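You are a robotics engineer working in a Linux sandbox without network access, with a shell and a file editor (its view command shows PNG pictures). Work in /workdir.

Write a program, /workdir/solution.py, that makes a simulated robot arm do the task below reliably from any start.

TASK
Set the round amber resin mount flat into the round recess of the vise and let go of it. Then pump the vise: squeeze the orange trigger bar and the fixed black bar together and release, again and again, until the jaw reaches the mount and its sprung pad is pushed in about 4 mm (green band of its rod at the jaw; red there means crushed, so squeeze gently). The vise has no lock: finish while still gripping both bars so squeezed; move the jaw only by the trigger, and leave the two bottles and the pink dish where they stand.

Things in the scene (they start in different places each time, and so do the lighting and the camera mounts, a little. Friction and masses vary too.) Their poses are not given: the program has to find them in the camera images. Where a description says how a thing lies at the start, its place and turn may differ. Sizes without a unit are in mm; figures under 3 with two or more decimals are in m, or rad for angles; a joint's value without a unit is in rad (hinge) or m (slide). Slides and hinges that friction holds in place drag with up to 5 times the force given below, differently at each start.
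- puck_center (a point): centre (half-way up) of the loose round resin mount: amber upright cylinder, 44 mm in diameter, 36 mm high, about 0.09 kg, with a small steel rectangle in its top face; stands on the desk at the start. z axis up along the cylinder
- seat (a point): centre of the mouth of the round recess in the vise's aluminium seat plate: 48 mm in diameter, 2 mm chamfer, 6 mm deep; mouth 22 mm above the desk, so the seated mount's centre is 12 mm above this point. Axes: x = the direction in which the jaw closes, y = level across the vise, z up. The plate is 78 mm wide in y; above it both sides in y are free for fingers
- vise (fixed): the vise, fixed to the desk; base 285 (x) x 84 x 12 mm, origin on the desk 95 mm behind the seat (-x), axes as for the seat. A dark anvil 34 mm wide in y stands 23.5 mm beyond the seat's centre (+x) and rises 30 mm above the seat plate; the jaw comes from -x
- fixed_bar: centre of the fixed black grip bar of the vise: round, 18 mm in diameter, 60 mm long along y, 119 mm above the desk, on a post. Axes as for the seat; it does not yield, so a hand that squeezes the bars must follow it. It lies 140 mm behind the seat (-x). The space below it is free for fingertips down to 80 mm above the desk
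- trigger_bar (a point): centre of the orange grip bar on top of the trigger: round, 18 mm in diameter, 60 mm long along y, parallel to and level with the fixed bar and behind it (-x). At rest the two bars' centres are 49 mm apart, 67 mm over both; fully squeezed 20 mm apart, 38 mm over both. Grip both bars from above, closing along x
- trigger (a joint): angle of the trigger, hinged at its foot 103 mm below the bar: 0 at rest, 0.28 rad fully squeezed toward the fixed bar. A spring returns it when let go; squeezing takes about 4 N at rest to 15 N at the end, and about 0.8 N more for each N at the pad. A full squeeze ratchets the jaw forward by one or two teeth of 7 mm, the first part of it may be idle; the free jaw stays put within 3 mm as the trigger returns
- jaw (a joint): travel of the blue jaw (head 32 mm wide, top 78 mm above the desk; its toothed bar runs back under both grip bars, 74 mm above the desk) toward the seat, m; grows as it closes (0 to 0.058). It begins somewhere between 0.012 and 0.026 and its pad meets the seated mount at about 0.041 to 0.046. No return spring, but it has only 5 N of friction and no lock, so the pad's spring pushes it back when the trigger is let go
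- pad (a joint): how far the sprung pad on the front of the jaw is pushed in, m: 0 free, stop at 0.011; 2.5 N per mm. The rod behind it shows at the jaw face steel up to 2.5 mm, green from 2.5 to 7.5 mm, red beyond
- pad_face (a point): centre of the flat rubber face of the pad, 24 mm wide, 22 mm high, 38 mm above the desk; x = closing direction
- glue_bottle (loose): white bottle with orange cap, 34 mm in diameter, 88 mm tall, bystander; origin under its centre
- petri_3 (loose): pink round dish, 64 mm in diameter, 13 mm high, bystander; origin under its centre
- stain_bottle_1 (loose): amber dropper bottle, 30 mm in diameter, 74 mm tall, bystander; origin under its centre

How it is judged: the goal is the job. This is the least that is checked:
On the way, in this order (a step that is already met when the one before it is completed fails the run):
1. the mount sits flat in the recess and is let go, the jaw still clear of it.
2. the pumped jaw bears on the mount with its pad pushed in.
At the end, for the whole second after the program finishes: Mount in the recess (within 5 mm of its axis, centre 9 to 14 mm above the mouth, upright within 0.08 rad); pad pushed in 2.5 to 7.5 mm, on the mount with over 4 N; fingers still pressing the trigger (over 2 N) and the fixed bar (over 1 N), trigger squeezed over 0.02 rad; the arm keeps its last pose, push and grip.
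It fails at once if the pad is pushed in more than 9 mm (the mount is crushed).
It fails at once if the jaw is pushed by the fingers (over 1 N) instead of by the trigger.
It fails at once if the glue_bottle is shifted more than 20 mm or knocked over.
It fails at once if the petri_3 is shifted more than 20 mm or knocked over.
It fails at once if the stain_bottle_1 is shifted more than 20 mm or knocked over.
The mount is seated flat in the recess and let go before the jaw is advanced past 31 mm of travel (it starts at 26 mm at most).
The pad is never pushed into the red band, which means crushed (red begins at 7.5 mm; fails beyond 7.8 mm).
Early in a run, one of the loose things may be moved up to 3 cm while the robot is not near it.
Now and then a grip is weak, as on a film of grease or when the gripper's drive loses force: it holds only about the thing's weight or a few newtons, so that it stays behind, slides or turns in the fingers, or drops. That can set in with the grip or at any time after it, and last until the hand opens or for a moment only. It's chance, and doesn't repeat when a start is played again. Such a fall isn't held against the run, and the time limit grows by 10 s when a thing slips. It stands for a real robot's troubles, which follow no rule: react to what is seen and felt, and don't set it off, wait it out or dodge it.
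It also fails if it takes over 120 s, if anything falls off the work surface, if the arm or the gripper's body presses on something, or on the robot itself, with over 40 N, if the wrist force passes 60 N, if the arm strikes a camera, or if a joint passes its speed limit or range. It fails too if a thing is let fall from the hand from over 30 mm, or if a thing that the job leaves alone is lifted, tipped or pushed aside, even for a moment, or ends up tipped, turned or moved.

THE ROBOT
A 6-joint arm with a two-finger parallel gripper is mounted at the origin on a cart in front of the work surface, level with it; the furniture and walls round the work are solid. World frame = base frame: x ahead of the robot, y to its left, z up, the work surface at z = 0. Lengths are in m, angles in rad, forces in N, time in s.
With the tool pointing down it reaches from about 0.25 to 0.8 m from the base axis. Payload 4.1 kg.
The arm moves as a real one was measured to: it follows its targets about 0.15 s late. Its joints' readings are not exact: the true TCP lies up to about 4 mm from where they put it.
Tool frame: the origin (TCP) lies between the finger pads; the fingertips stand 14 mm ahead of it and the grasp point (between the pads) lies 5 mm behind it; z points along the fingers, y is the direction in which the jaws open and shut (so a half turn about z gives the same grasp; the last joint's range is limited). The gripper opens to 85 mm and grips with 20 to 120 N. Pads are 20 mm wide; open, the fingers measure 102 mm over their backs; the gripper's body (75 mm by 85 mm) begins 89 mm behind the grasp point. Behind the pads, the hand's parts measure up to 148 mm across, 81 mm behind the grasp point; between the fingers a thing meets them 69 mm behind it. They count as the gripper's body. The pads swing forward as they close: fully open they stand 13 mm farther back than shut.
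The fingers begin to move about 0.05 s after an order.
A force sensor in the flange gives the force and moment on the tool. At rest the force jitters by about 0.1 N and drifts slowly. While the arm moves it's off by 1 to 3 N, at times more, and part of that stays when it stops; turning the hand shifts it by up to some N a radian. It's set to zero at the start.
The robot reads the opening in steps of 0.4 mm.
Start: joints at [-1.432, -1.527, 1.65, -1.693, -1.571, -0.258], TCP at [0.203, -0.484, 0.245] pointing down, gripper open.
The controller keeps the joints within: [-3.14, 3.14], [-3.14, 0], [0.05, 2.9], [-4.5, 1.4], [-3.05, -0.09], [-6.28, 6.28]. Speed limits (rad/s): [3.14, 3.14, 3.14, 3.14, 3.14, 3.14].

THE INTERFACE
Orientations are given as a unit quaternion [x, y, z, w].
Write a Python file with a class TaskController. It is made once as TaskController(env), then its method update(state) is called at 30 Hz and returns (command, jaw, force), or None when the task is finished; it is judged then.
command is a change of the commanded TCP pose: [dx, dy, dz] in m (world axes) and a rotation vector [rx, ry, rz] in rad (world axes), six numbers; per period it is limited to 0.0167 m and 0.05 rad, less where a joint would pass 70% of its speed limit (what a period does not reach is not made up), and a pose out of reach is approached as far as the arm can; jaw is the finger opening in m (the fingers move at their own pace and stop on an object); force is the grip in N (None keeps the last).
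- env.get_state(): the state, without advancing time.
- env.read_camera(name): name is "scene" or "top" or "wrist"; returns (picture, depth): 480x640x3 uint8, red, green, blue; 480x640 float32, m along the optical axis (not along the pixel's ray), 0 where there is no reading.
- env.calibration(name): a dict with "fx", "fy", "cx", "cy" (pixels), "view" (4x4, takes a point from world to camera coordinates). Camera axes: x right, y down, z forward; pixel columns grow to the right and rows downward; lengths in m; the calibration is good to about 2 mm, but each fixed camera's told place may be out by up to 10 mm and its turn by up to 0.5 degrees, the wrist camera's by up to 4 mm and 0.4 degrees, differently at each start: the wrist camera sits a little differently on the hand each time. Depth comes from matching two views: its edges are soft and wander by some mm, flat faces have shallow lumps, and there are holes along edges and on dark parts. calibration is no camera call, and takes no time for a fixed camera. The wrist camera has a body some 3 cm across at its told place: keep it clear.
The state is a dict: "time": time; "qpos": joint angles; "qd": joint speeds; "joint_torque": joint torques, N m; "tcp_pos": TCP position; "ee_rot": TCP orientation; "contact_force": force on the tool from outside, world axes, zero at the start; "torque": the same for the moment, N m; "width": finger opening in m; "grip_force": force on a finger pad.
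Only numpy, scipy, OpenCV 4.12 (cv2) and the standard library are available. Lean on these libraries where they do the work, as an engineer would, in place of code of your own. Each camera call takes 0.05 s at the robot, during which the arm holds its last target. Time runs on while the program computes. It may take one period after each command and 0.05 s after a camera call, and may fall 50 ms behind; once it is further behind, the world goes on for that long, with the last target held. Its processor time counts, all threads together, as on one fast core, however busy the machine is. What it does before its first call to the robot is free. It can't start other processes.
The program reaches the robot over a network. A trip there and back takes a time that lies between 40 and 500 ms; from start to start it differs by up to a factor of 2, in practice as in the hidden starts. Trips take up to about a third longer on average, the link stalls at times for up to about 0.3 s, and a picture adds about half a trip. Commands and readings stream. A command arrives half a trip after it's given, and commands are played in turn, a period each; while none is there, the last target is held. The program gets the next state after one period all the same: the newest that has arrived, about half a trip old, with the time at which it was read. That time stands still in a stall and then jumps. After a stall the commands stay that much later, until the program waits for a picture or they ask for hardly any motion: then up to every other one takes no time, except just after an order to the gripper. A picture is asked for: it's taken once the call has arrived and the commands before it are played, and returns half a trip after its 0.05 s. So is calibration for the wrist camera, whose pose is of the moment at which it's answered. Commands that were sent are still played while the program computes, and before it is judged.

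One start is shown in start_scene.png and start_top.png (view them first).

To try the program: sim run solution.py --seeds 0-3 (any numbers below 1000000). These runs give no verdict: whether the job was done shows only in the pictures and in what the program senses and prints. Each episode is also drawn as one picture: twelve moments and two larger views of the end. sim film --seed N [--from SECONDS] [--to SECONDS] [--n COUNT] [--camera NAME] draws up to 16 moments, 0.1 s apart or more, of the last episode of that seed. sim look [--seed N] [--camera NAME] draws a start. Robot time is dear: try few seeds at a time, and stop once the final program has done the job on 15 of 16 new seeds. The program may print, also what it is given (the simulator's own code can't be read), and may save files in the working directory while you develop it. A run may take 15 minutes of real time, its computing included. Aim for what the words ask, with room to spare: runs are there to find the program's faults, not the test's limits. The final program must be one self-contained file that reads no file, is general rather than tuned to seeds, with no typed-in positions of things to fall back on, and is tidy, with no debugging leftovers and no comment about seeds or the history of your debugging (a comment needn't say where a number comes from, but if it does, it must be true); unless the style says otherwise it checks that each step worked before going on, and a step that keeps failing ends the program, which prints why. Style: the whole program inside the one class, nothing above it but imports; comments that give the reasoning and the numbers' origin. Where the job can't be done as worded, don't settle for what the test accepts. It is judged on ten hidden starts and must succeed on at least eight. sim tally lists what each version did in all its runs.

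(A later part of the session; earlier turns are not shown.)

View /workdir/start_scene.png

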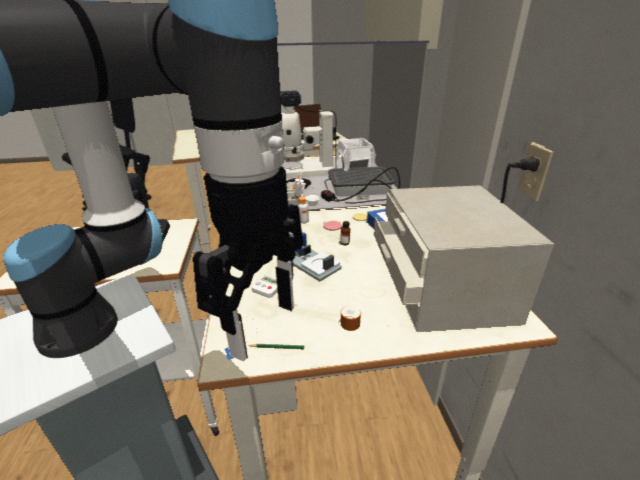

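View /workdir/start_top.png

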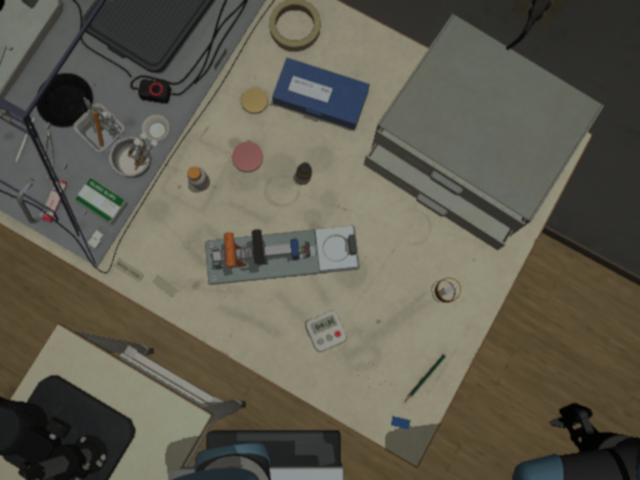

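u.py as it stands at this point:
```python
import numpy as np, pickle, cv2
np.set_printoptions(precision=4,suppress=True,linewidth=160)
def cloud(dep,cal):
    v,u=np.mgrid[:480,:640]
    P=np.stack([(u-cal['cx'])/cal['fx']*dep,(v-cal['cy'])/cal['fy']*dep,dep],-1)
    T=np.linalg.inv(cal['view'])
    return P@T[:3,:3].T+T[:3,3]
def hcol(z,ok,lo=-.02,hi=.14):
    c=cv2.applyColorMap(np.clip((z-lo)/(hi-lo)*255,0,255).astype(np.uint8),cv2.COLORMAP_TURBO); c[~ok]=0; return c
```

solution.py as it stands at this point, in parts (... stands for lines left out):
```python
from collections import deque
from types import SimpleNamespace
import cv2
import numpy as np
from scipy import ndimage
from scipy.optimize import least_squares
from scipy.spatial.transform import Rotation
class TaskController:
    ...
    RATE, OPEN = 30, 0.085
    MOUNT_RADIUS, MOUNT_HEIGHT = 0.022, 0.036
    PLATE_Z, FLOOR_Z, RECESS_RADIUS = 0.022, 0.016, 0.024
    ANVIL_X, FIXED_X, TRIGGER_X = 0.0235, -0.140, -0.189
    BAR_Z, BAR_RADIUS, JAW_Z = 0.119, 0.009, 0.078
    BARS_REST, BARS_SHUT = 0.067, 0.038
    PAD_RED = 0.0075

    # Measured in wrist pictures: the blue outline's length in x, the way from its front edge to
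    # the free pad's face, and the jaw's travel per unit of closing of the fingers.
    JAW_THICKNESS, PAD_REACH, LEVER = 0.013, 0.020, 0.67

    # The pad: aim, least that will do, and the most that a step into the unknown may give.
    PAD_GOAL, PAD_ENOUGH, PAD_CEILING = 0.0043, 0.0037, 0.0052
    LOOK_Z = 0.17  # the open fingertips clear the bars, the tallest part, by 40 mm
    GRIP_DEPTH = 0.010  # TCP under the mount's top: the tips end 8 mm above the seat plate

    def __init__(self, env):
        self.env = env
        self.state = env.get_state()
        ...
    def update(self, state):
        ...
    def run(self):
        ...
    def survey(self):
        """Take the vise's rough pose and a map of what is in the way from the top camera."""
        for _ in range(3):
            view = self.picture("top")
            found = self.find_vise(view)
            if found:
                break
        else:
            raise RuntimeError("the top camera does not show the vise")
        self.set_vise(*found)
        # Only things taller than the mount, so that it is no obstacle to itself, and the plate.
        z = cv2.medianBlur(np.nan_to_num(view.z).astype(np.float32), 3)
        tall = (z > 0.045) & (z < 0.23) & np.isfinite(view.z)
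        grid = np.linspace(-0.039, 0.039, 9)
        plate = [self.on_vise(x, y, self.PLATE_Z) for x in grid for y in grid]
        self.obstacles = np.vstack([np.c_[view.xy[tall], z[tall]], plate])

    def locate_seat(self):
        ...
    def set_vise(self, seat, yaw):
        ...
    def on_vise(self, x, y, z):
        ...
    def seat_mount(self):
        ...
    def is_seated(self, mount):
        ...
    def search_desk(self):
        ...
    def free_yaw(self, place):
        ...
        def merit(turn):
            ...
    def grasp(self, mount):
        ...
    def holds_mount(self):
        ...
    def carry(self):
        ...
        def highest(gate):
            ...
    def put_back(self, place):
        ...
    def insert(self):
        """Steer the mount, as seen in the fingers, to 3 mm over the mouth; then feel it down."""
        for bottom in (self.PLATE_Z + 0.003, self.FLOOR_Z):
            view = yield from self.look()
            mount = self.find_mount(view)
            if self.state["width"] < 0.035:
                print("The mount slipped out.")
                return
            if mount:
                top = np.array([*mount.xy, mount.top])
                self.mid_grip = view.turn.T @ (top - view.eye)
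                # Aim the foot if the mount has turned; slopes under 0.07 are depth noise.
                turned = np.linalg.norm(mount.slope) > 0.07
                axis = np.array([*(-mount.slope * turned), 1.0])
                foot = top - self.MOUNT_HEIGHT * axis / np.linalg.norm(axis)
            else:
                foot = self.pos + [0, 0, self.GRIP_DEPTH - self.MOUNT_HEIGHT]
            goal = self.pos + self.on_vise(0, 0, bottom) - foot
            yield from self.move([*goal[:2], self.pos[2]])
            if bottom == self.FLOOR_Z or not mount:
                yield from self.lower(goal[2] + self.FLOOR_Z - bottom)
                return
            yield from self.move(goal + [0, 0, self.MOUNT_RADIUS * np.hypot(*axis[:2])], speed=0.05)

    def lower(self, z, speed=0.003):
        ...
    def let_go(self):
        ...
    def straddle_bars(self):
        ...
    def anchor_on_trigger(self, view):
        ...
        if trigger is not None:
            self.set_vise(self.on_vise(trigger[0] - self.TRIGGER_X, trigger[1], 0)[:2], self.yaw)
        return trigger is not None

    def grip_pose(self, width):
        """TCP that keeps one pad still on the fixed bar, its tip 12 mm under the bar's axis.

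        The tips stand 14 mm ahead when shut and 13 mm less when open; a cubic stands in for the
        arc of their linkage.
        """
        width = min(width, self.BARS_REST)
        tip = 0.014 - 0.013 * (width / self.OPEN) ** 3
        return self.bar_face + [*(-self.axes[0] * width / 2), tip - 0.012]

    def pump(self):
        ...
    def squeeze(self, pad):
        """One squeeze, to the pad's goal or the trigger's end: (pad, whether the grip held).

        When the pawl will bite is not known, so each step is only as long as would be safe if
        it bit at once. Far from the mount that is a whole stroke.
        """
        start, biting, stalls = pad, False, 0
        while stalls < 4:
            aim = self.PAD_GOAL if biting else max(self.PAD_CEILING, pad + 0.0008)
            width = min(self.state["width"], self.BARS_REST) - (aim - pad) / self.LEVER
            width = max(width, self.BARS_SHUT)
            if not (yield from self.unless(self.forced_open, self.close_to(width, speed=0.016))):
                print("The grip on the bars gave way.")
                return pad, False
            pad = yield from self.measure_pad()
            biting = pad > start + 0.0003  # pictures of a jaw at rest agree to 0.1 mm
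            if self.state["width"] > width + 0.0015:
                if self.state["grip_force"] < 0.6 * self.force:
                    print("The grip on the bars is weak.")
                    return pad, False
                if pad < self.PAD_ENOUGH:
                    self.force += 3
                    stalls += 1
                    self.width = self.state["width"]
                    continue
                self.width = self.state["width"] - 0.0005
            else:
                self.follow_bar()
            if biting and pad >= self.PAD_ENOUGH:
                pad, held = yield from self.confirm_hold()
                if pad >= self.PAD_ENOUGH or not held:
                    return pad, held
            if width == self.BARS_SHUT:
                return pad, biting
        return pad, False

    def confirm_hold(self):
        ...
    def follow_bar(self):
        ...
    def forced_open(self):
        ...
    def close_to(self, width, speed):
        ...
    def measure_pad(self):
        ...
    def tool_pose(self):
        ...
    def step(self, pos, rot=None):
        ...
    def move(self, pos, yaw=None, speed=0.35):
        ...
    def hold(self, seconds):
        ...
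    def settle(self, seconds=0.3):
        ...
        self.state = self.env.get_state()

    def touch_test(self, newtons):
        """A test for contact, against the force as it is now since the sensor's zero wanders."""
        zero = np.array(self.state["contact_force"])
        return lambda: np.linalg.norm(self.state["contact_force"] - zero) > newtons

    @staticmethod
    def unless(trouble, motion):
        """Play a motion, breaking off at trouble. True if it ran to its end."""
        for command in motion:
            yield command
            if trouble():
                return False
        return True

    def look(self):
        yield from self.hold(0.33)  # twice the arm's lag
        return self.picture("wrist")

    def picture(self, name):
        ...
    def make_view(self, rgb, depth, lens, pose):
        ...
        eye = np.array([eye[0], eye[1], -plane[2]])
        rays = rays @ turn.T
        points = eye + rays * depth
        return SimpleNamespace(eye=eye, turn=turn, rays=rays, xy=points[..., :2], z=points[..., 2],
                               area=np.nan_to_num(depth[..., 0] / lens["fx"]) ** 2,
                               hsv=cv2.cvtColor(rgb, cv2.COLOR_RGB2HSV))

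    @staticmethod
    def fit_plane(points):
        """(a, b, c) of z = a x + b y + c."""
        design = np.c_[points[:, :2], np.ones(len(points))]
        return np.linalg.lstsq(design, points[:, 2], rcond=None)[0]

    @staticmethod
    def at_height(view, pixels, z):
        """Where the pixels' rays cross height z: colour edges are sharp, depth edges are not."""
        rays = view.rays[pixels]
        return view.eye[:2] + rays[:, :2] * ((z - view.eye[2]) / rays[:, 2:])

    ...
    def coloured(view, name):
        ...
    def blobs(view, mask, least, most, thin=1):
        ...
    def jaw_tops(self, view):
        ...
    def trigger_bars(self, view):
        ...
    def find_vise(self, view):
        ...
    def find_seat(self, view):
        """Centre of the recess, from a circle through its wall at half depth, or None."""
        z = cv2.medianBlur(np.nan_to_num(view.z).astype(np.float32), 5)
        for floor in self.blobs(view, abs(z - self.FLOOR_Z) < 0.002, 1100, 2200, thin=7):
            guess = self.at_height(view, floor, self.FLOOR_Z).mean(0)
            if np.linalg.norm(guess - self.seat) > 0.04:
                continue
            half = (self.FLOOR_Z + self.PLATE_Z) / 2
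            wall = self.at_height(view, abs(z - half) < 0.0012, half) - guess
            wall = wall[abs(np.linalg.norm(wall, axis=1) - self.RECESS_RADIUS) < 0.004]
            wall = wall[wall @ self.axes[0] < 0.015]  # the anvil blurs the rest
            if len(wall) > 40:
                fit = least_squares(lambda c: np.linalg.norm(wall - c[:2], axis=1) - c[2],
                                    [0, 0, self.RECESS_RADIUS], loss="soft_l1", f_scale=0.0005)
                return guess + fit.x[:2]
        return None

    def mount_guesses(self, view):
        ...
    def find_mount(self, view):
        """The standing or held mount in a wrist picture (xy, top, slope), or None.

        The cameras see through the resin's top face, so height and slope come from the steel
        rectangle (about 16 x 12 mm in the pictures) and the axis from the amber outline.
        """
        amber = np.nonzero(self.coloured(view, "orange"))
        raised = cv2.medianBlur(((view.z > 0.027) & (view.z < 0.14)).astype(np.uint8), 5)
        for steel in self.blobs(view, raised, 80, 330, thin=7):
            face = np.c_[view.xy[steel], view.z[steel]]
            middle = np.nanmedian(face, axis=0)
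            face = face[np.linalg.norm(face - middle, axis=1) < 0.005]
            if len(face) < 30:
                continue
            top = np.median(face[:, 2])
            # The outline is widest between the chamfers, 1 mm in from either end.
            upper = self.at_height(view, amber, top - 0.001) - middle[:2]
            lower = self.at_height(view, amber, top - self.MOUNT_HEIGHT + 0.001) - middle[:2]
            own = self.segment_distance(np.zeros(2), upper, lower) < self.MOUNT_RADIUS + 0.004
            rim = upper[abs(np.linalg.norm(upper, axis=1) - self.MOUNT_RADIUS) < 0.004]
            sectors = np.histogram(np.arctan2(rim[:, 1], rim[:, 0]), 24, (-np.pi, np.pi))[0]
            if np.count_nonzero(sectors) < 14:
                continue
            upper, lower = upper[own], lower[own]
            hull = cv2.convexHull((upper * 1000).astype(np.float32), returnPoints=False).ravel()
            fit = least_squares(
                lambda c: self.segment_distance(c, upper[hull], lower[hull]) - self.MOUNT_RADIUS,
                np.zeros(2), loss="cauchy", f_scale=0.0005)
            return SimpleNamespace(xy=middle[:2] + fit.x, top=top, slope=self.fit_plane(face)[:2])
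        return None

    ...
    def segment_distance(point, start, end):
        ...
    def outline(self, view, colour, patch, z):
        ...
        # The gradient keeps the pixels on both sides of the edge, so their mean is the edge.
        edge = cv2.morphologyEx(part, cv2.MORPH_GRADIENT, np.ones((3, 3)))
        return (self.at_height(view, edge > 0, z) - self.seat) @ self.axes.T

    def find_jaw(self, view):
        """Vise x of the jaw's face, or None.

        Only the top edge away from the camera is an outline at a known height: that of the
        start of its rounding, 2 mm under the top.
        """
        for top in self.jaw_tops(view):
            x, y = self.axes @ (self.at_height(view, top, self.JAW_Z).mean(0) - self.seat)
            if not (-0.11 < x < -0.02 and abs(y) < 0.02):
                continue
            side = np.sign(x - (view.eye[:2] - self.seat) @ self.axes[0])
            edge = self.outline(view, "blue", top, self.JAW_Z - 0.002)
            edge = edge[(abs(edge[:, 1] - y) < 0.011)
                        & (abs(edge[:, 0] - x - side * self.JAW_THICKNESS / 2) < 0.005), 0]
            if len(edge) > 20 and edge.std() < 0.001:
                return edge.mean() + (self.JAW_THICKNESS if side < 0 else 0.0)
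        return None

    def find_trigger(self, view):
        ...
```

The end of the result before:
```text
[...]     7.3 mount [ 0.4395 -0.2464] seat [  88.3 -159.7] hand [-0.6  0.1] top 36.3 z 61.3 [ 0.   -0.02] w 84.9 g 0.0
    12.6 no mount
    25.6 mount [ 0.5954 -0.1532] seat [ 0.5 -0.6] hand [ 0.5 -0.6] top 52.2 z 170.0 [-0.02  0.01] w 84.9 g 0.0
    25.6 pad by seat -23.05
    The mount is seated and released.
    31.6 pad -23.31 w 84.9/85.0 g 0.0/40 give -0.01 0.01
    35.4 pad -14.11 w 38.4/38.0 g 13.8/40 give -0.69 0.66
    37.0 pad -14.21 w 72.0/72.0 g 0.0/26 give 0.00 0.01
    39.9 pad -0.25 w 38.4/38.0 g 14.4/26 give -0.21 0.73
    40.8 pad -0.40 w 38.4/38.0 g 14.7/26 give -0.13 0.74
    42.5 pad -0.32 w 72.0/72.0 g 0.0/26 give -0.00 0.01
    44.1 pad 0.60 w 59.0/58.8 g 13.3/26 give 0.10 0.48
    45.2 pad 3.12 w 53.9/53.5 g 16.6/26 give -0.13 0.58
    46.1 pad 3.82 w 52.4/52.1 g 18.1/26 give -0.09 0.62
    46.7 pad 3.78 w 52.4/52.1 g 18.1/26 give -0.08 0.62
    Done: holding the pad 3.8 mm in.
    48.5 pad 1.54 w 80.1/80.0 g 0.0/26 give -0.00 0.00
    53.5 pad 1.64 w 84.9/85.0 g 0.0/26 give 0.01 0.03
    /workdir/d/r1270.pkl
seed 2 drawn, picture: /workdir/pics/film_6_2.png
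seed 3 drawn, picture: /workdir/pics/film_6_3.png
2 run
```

```bash
cd /workdir; cat >> u.py <<'E'
def ctl(seat,yaw):
    from solution import TaskController
    t=TaskController.__new__(TaskController); t.set_vise(seat,yaw); return t
def ortho(t,v,a,z,x0,x1,y0,y1,res=1e-4):
    X,Y=np.meshgrid(np.arange(x0,x1,res),np.arange(y1,y0,-res))
    W=np.dstack([t.seat+X[...,None]*t.axes[0]+Y[...,None]*t.axes[1],np.full(X.shape,z)])
    c=(W-v.eye)@v.turn; l=a[2]
    return cv2.remap(a[0][...,::-1],(c[...,0]/c[...,2]*l['fx']+l['cx']).astype('f4'),(c[...,1]/c[...,2]*l['fy']+l['cy']).astype('f4'),cv2.INTER_LINEAR)
E
cat > a3.py <<'E'
from u import *
rows=[]
for f in ('1269','1270'):
    sh,L,seat,yaw=pickle.load(open(f'd/r{f}.pkl','rb')); t=ctl(seat,yaw)
    for k,(st,a) in enumerate(sh):
        if a[2]['fx']<500 or a[2]['fx']>600: continue
        v=t.make_view(*a); s=t.find_seat(v); j=t.find_jaw(v); tr=t.find_trigger(v)
        print(k,round(st['time'],1),'eye',(t.axes@(v.eye[:2]-seat)),round(v.eye[2]-a[3][2,3],4),'seat',None if s is None else t.axes@(s-seat),'jaw',j and round(j,4),'trig',tr,[round(float(np.median(v.z[p])),4) for p in t.jaw_tops(v)])
    r=[]
    for k in (1,-3):
        a=sh[k][1]; v=t.make_view(*a); o=ortho(t,v,a,.043,-.09,.0,-.02,.02).copy()
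        for x in range(-90,0,5): cv2.line(o,((x+90)*10,380),((x+90)*10,400),(0,0,255)); cv2.putText(o,str(x),((x+90)*10-15,375),0,.45,(0,255,255))
        r.append(o)
    rows.append(np.hstack(r))
a=sh[5][1]; v=t.make_view(*a)
b=np.hstack([a[0][...,::-1],hcol(np.nan_to_num(v.z),a[1]>0),np.dstack([t.coloured(v,'orange')*np.uint8(255)]*3)])[:,:1800]
cv2.imwrite('m.png',np.vstack(rows+[b]))
E
python3 a3.py
```

View /workdir/m.png

```text
1 4.3 eye [0.073  0.0171] -0.0009 seat [-0.0032 -0.0005] jaw -0.0724 trig None [0.077]
3 6.5 eye [ 0.1954 -0.1021] -0.0003 seat None jaw None trig None []
4 8.1 eye [ 0.1907 -0.0971] -0.0002 seat None jaw None trig None []
5 13.9 eye [0.0552 0.0154] -0.0007 seat None jaw None trig None []
6 15.7 eye [0.0635 0.0161] -0.0007 seat None jaw None trig None []
7 21.3 eye [0.0628 0.0155] -0.0009 seat None jaw -0.0723 trig None [0.0769]
8 24.4 eye [-0.1517 -0.0683] -0.0015 seat None jaw -0.0709 trig [-0.189  -0.0003] [0.077]
9 27.2 eye [-0.1491 -0.0668] -0.0013 seat None jaw -0.0711 trig [-0.189  0.   ] [0.0772]
10 28.1 eye [-0.1491 -0.0668] -0.0014 seat None jaw -0.0711 trig [-0.189  -0.0001] [0.0771]
11 32.1 eye [-0.1353 -0.0669] -0.0012 seat None jaw -0.0626 trig None [0.0772]
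12 33.8 eye [-0.1503 -0.0668] -0.0013 seat None jaw -0.0628 trig [-0.1891 -0.0001] [0.0771]
13 36.9 eye [-0.136  -0.0669] -0.0013 seat None jaw -0.049 trig None [0.0771]
14 38.8 eye [-0.1507 -0.0668] -0.0014 seat None jaw -0.0491 trig [-0.1892 -0.0001] [0.0771]
15 41.3 eye [-0.1405 -0.0669] -0.0013 seat None jaw -0.041 trig [-0.1709  0.0008] [0.0771]
16 42.6 eye [-0.1374 -0.0669] -0.0012 seat None jaw -0.0372 trig [-0.1645  0.0007] [0.0771]
17 43.6 eye [-0.1371 -0.0669] -0.0012 seat None jaw -0.0367 trig None [0.0771]
18 44.5 eye [-0.1373 -0.0669] -0.0012 seat None jaw -0.0368 trig None [0.077]
19 45.5 eye [-0.137  -0.0669] -0.0012 seat None jaw -0.0365 trig None [0.0771]
20 46.3 eye [-0.1371 -0.0669] -0.0012 seat None jaw -0.0366 trig None [0.0771]
21 48.6 eye [-0.1515 -0.0668] -0.0014 seat None jaw -0.038 trig [-0.1892 -0.0002] [0.077]
22 50.6 eye [-0.0351 -0.0666] -0.0012 seat None jaw -0.0383 trig None [0.0773]
23 51.9 eye [-0.035  -0.0066] -0.0015 seat None jaw -0.0383 trig None [0.0774]
24 53.9 eye [-0.1515 -0.0668] -0.0013 seat None jaw -0.0381 trig [-0.1892 -0.0002] [0.077]
1 3.8 eye [0.0734 0.0139] -0.0015 seat [0.0013 0.0014] jaw -0.0623 trig None [0.0771]
3 5.8 eye [ 0.1532 -0.1482] -0.0011 seat [-0.0011  0.0017] jaw None trig None []
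4 7.3 eye [ 0.1546 -0.1452] -0.0013 seat None jaw None trig None []
5 12.6 eye [0.0601 0.016 ] -0.0019 seat None jaw None trig None []
6 25.6 eye [0.0681 0.0159] -0.0016 seat None jaw -0.0622 trig None [0.0772]
7 28.4 eye [-0.1487 -0.0629] -0.0019 seat None jaw -0.0638 trig [-0.1889  0.0003] [0.0775]
8 31.0 eye [-0.149  -0.0663] -0.002 seat None jaw -0.0639 trig [-0.189 -0.   ] [0.0774]
9 31.6 eye [-0.149  -0.0663] -0.002 seat None jaw -0.0638 trig [-0.189   0.0001] [0.0774]
10 35.4 eye [-0.1349 -0.0663] -0.002 seat None jaw -0.0546 trig None [0.0774]
11 37.0 eye [-0.1497 -0.0663] -0.0021 seat None jaw -0.0547 trig [-0.189   0.0001] [0.0775]
12 39.9 eye [-0.1354 -0.0663] -0.0019 seat None jaw -0.0407 trig None [0.0775]
13 40.8 eye [-0.1355 -0.0663] -0.0019 seat None jaw -0.0409 trig None [0.0774]
14 42.5 eye [-0.15   -0.0663] -0.0021 seat None jaw -0.0408 trig [-0.189  0.   ] [0.0773]
15 44.1 eye [-0.1458 -0.0663] -0.002 seat None jaw -0.0399 trig [-0.1825  0.0007] [0.0774]
16 45.2 eye [-0.1433 -0.0663] -0.002 seat None jaw -0.0374 trig [-0.1779  0.0009] [0.0774]
17 46.1 eye [-0.1427 -0.0663] -0.002 seat None jaw -0.0367 trig [-0.1767  0.0008] [0.0773]
18 46.7 eye [-0.1427 -0.0663] -0.002 seat None jaw -0.0367 trig [-0.1767  0.0008] [0.0773]
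19 48.5 eye [-0.1501 -0.0663] -0.002 seat None jaw -0.039 trig [-0.189   0.0002] [0.0773]
20 50.4 eye [-0.0351 -0.0666] -0.0019 seat None jaw -0.0398 trig None [0.0777]
21 51.6 eye [-0.035  -0.0066] -0.0022 seat None jaw -0.0396 trig None [0.0777]
22 53.5 eye [-0.1501 -0.0663] -0.002 seat None jaw -0.0389 trig [-0.189 -0.   ] [0.0774]
```

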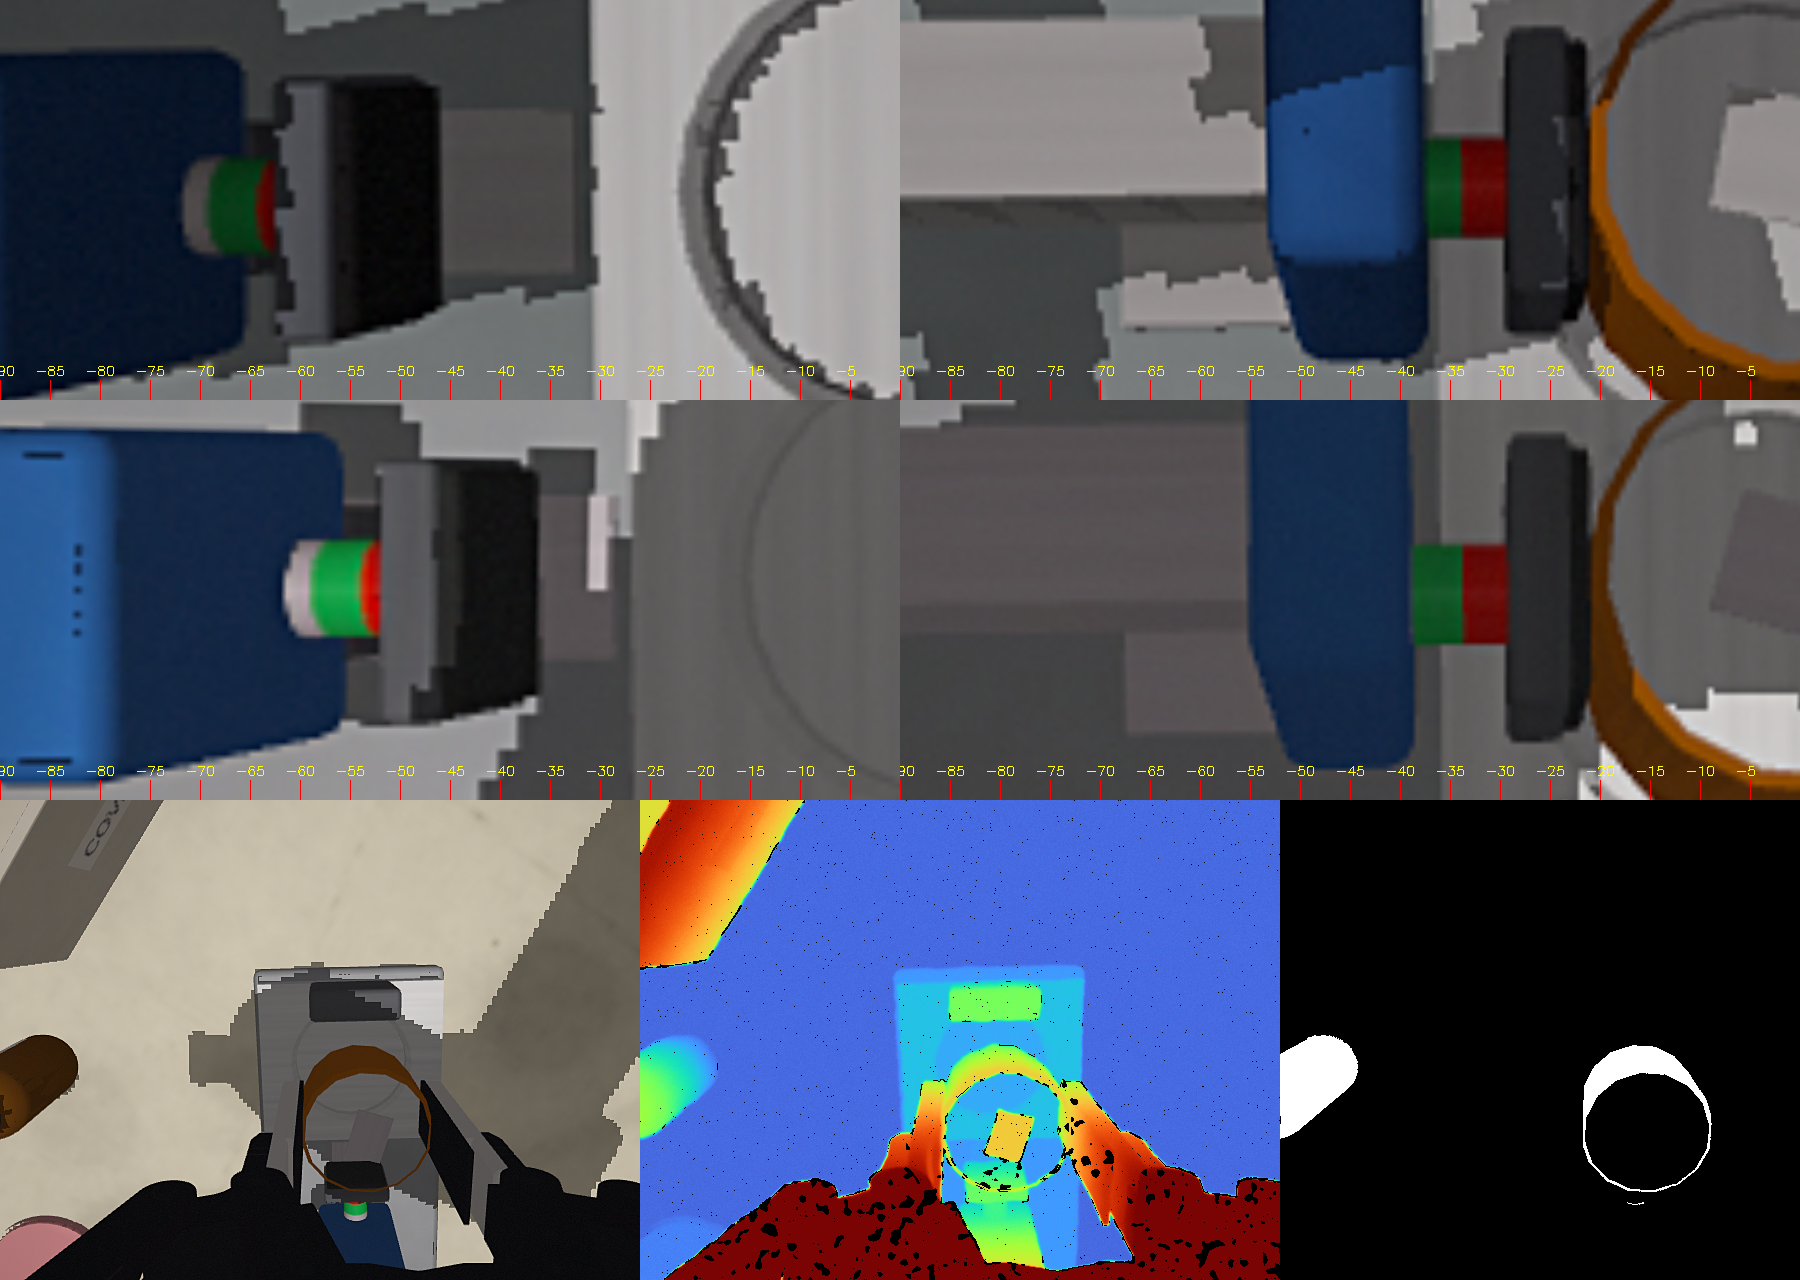

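```bash
cd /workdir; cat > ed.py <<'E'
def edit(pairs,f='solution.py'):
    s=open(f).read()
    for a,b in pairs:
        assert s.count(a)==1,(s.count(a),a)
        s=s.replace(a,b)
    open(f,'w').write(s)
E
python3 - <<'E'
from ed import edit
edit([
('''    # Measured in wrist pictures: the blue outline's length in x, the way from its front edge to
    # the free pad's face, and the jaw's travel per unit of closing of the fingers.
    JAW_THICKNESS, PAD_REACH, LEVER = 0.013, 0.020, 0.67
''','''    # From the jaw's blue outline to the free pad's face, calibrated on close-ups of the rod's
    # bands; and the jaw's travel per unit of closing of the fingers, measured in wrist pictures.
    PAD_REACH, LEVER = 0.0213, 0.67
'''),
('0.0043, 0.0037, 0.0052','0.0044, 0.0037, 0.0052'),
('''        raised = cv2.medianBlur(((view.z > 0.027) & (view.z < 0.14)).astype(np.uint8), 5)
        for steel in self.blobs(view, raised, 80, 330, thin=7):
''','''        z = self.smooth_heights(view, 5)
        even = cv2.morphologyEx(z, cv2.MORPH_GRADIENT, np.ones((3, 3))) < 0.004
        for steel in self.blobs(view, even & (z > 0.027) & (z < 0.14), 40, 300, thin=7):
'''),
('''        z = cv2.medianBlur(np.nan_to_num(view.z).astype(np.float32), 5)''','''        z = self.smooth_heights(view, 5)'''),
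('''        z = cv2.medianBlur(np.nan_to_num(view.z).astype(np.float32), 3)''','''        z = self.smooth_heights(view, 3)'''),
('''    @staticmethod
    def at_height(''','''    @staticmethod
    def smooth_heights(view, size):
        """Heights with the speckle and the pinholes filtered out."""
        return cv2.medianBlur(np.nan_to_num(view.z).astype(np.float32), size)

    @staticmethod
    def at_height('''),
('''        Only the top edge away from the camera is an outline at a known height: that of the
        start of its rounding, 2 mm under the top.
''','''        Seen from the bars, the face shows as the outline of the head's rounded top edge, 2 mm
        under the top and about 7 mm ahead of the head's middle.
'''),
('''            side = np.sign(x - (view.eye[:2] - self.seat) @ self.axes[0])
''',''),
('''            edge = edge[(abs(edge[:, 1] - y) < 0.011)
                        & (abs(edge[:, 0] - x - side * self.JAW_THICKNESS / 2) < 0.005), 0]
''','''            edge = edge[(abs(edge[:, 1] - y) < 0.01) & (abs(edge[:, 0] - x - 0.007) < 0.005), 0]
'''),
('''edge.mean() + (self.JAW_THICKNESS if side < 0 else 0.0)''','edge.mean()'),
('''        The tips stand 14 mm ahead when shut and 13 mm less when open; a cubic stands in for the
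        arc of their linkage.
''','''        The tips stand 14 mm ahead when shut and swing back as they open. A cubic stands in for
        that arc, scaled by trial so that the pads drag little on the bars.
'''),
('0.014 - 0.013 * (width','0.014 - 0.0148 * (width'),
('''            width = min(self.state["width"], self.BARS_REST) -''','''            width = min(self.width, self.BARS_REST) -'''),
('if width == self.BARS_SHUT:','if width < self.BARS_SHUT + 0.0005:'),
('''            goal = self.pos + self.on_vise(0, 0, bottom) - foot
''','''            # A little short of the centre: that side has a chamfer, the other has the anvil.
            goal = self.pos + self.on_vise(-0.0006, 0, bottom) - foot
'''),
])
edit([('''        j=s.find_jaw(s.v)
        if j: s.dbg('pad by seat %.2f'%((j+s.PAD_REACH+.0205)*1e3))
''','')],'part_dbg.txt')
E
cat > a4.py <<'E'
from u import *
import sys
for f in sys.argv[1:]:
    sh,L,seat,yaw=pickle.load(open(f'd/r{f}.pkl','rb')); t=ctl(seat,yaw)
    for k,(st,a) in enumerate(sh[:10]):
        if 500<a[2]['fx']<600:
            v=t.make_view(*a); print(k,t.find_mount(v),t.find_jaw(v))
E
python3 a4.py 1269 1270; cat solution.py part_dbg.txt > dev.py; sim run dev.py --seeds 4-7
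```

```text
1 namespace(xy=array([ 0.4746, -0.2212]), top=np.float64(0.036175434368222514), slope=array([0.0247, 0.0239])) None
3 namespace(xy=array([ 0.4743, -0.2208]), top=np.float64(0.03615643330276869), slope=array([ 0.0346, -0.0062])) None
4 namespace(xy=array([ 0.4745, -0.2207]), top=np.float64(0.03622814993356091), slope=array([-0.0111,  0.0053])) None
5 namespace(xy=array([ 0.6169, -0.1178]), top=np.float64(0.08203788560529643), slope=array([0.0116, 0.0112])) None
6 namespace(xy=array([ 0.6153, -0.1262]), top=np.float64(0.060984250978302096), slope=array([-0.0044,  0.0031])) None
7 namespace(xy=array([ 0.6148, -0.1241]), top=np.float64(0.05202463953597242), slope=array([0.0171, 0.0254])) None
8 namespace(xy=array([ 0.6171, -0.1263]), top=np.float64(0.05218449712679829), slope=array([-0.0053, -0.0119])) -0.07093669580492937
9 namespace(xy=array([ 0.618 , -0.1276]), top=np.float64(0.05207918621556701), slope=array([-0.0103,  0.0368])) -0.0710812390274775
1 namespace(xy=array([ 0.4391, -0.2484]), top=np.float64(0.03638467638411663), slope=array([ 0.0258, -0.019 ])) None
3 namespace(xy=array([ 0.4396, -0.247 ]), top=np.float64(0.03631860256233632), slope=array([0.0134, 0.041 ])) None
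4 namespace(xy=array([ 0.4393, -0.2463]), top=np.float64(0.0362953455761153), slope=array([ 0.0012, -0.0219])) None
5 namespace(xy=array([ 0.5945, -0.1442]), top=np.float64(0.08227353116139496), slope=array([-0.0004, -0.0046])) None
6 namespace(xy=array([ 0.5955, -0.153 ]), top=np.float64(0.05221815269737029), slope=array([-0.0172,  0.0112])) None
7 namespace(xy=array([ 0.5964, -0.1508]), top=np.float64(0.05230156445561021), slope=array([0.0072, 0.0012])) -0.06379886778106024
8 None -0.06388415258939716
9 namespace(xy=array([ 0.5966, -0.1513]), top=np.float64(0.05232366470660957), slope=array([0.0133, 0.0867])) -0.06380911749095312
seed 4: ran (39.02 s, 0.07 s of it while the program computed)
  peaks (forces smoothed over 0.04 s; joint_speed as a share of its limit): {'wrist_N': 17.76, 'joint_speed': 0.48}
  printed:
    4.0 seat [ 0.6118 -0.1404] [ 0.6042 -0.1447] -1.841
    6.1 mount [ 0.4531 -0.2253] seat [ 124.3 -130.3] hand [-2.8  5.3] top 36.2 z 170.0 [0.01 0.03] w 84.9 g 0.0
    7.7 mount [ 0.4533 -0.2251] seat [ 124.  -130.1] hand [-0.3  0.2] top 36.3 z 61.2 [-0.01 -0.01] w 84.9 g 0.0
    13.2 mount [ 0.6133 -0.1318] seat [-8.7 -0.9] hand [-0.7 -0.9] top 82.0 z 73.0 [0.02 0.01] w 42.1 g 25.6
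    14.9 mount [ 0.6117 -0.1409] seat [0.6 0. ] hand [ 0.5 -0.9] top 61.0 z 52.0 [-0.03  0.  ] w 42.1 g 25.5
    20.5 mount [ 0.6125 -0.1399] seat [-0.6  0.5] hand [ 0.5 -0.3] top 52.2 z 170.0 [0.01 0.01] w 84.9 g 0.0
    The mount is seated and released.
    26.8 pad -20.44 w 84.9/85.0 g 0.0/40 give 0.00 -0.01
    30.6 pad -6.09 w 38.4/38.0 g 13.1/40 give -1.65 1.33
    32.2 pad -6.23 w 72.0/72.0 g 0.0/25 give -0.00 0.00
    34.6 pad -0.27 w 50.2/49.9 g 12.5/25 give -0.42 0.22
    35.8 pad 3.61 w 43.5/43.0 g 20.1/25 give -0.44 0.37
    36.8 pad 4.17 w 42.1/41.8 g 22.4/25 give -0.19 0.40
    37.6 pad 4.03 w 42.1/41.8 g 22.6/25 give -0.12 0.40
    Done: holding the pad 4.0 mm in.
    /workdir/d/r1368.pkl
seed 5: ran (49.45 s, 0.07 s of it while the program computed)
  peaks (forces smoothed over 0.04 s; joint_speed as a share of its limit): {'wrist_N': 15.92, 'joint_speed': 0.5}
  printed:
    4.5 seat [ 0.4798 -0.0247] [ 0.4773 -0.0314] -1.727
    7.5 mount [ 0.3967 -0.3138] seat [298.5 -37.2] hand [ -6.4 -30.6] top 36.3 z 170.0 [0.02 0.  ] w 84.9 g 0.0
    9.6 mount [ 0.3966 -0.3137] seat [298.3 -37.3] hand [-0.2 -0.1] top 36.2 z 61.3 [-0.   -0.01] w 84.9 g 0.0
    16.5 mount [ 0.48   -0.0164] seat [-8.3 -1.1] hand [-0.3 -1.1] top 82.9 z 73.0 [0.01 0.01] w 41.7 g 26.1
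    18.4 mount [ 0.48   -0.0244] seat [-0.4  0.1] hand [-0.1 -1. ] top 60.9 z 51.1 [-0. -0.] w 41.7 g 26.1
    24.3 mount [ 0.4802 -0.0242] seat [-0.6  0.3] hand [-0.1 -0.6] top 52.4 z 170.0 [-0.01  0.  ] w 84.9 g 0.0
    The mount is seated and released.
    31.2 pad -31.85 w 84.9/85.0 g 0.0/40 give -0.00 -0.00
    35.2 pad -20.27 w 38.4/38.0 g 13.3/40 give -1.14 0.87
    37.0 pad -20.28 w 72.0/72.0 g 0.0/25 give 0.01 0.00
    40.3 pad -6.44 w 38.4/38.0 g 16.3/25 give -0.46 0.34
    42.1 pad -6.40 w 72.0/72.0 g 0.0/28 give -0.00 -0.00
    44.5 pad -0.37 w 49.8/49.7 g 15.9/28 give -0.10 0.20
    45.9 pad 3.57 w 43.2/42.6 g 22.5/28 give -0.31 0.37
    47.0 pad 4.23 w 41.7/41.3 g 24.6/28 give -0.16 0.39
    47.9 pad 4.20 w 41.7/41.3 g 24.8/28 give -0.10 0.39
    Done: holding the pad 4.2 mm in.
    /workdir/d/r1369.pkl
seed 6: stopped at 7.04 s: the arm or the gripper's body pressed on something with over 40 N (gripper body on drawer_box_c12) (7.04 s)
  peaks (forces smoothed over 0.04 s; joint_speed as a share of its limit): {'wrist_N': 58.72, 'joint_speed': 0.33}
  printed:
    3.7 seat [ 0.5132 -0.1315] [ 0.5074 -0.1361] -1.638
    6.2 mount [ 0.5295 -0.385 ] seat [251.8  33.1] hand [-2.2 -0.4] top 36.3 z 170.0 [ 0.02 -0.01] w 84.9 g 0.0
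seed 7: ran (44.51 s, 0.07 s of it while the program computed)
  peaks (forces smoothed over 0.04 s; joint_speed as a share of its limit): {'wrist_N': 16.02, 'joint_speed': 0.48}
  printed:
    4.6 seat [ 0.6337 -0.1447] [ 0.618  -0.1503] -1.747
    7.2 mount [ 0.4331 -0.277 ] seat [ 165.4 -174.3] hand [-3.2  2.8] top 36.2 z 170.0 [ 0.01 -0.01] w 84.9 g 0.0
    9.0 mount [ 0.4334 -0.2775] seat [ 165.9 -173.9] hand [0.4 0.4] top 36.2 z 61.2 [-0.02  0.01] w 84.9 g 0.0
    15.4 mount [ 0.6362 -0.136 ] seat [-9.  1.] hand [-1.  1.] top 82.2 z 73.0 [0.01 0.01] w 42.1 g 26.2
    17.4 mount [ 0.6336 -0.145 ] seat [ 0.3 -0.1] hand [-0.1  0.9] top 61.0 z 51.8 [0.   0.02] w 42.1 g 26.2
    23.2 mount [ 0.6342 -0.1443] seat [-0.5  0.4] hand [-0.   1.3] top 52.2 z 170.0 [0.02 0.05] w 84.9 g 0.0
    The mount is seated and released.
    30.2 pad -21.71 w 84.9/85.0 g 0.0/40 give -0.01 0.00
    34.2 pad -6.43 w 38.4/38.0 g 13.5/40 give -1.48 1.17
    36.0 pad -6.60 w 72.0/72.0 g 0.0/26 give -0.01 0.00
    38.4 pad -0.57 w 49.8/49.4 g 14.8/26 give -0.47 0.24
    39.9 pad 3.74 w 42.4/42.0 g 22.5/26 give -0.44 0.41
    40.9 pad 3.59 w 42.4/42.0 g 22.9/26 give -0.19 0.40
    42.0 pad 4.37 w 41.3/40.8 g 25.0/26 give -0.19 0.42
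    42.9 pad 4.24 w 41.3/40.8 g 25.2/26 give -0.13 0.41
    Done: holding the pad 4.2 mm in.
    /workdir/d/r1370.pkl
seed 4 drawn, picture: /workdir/pics/film_10_4.png
seed 5 drawn, picture: /workdir/pics/film_10_5.png
seed 6 drawn, picture: /workdir/pics/film_10_6.png
seed 7 drawn, picture: /workdir/pics/film_10_7.png
4 run
```

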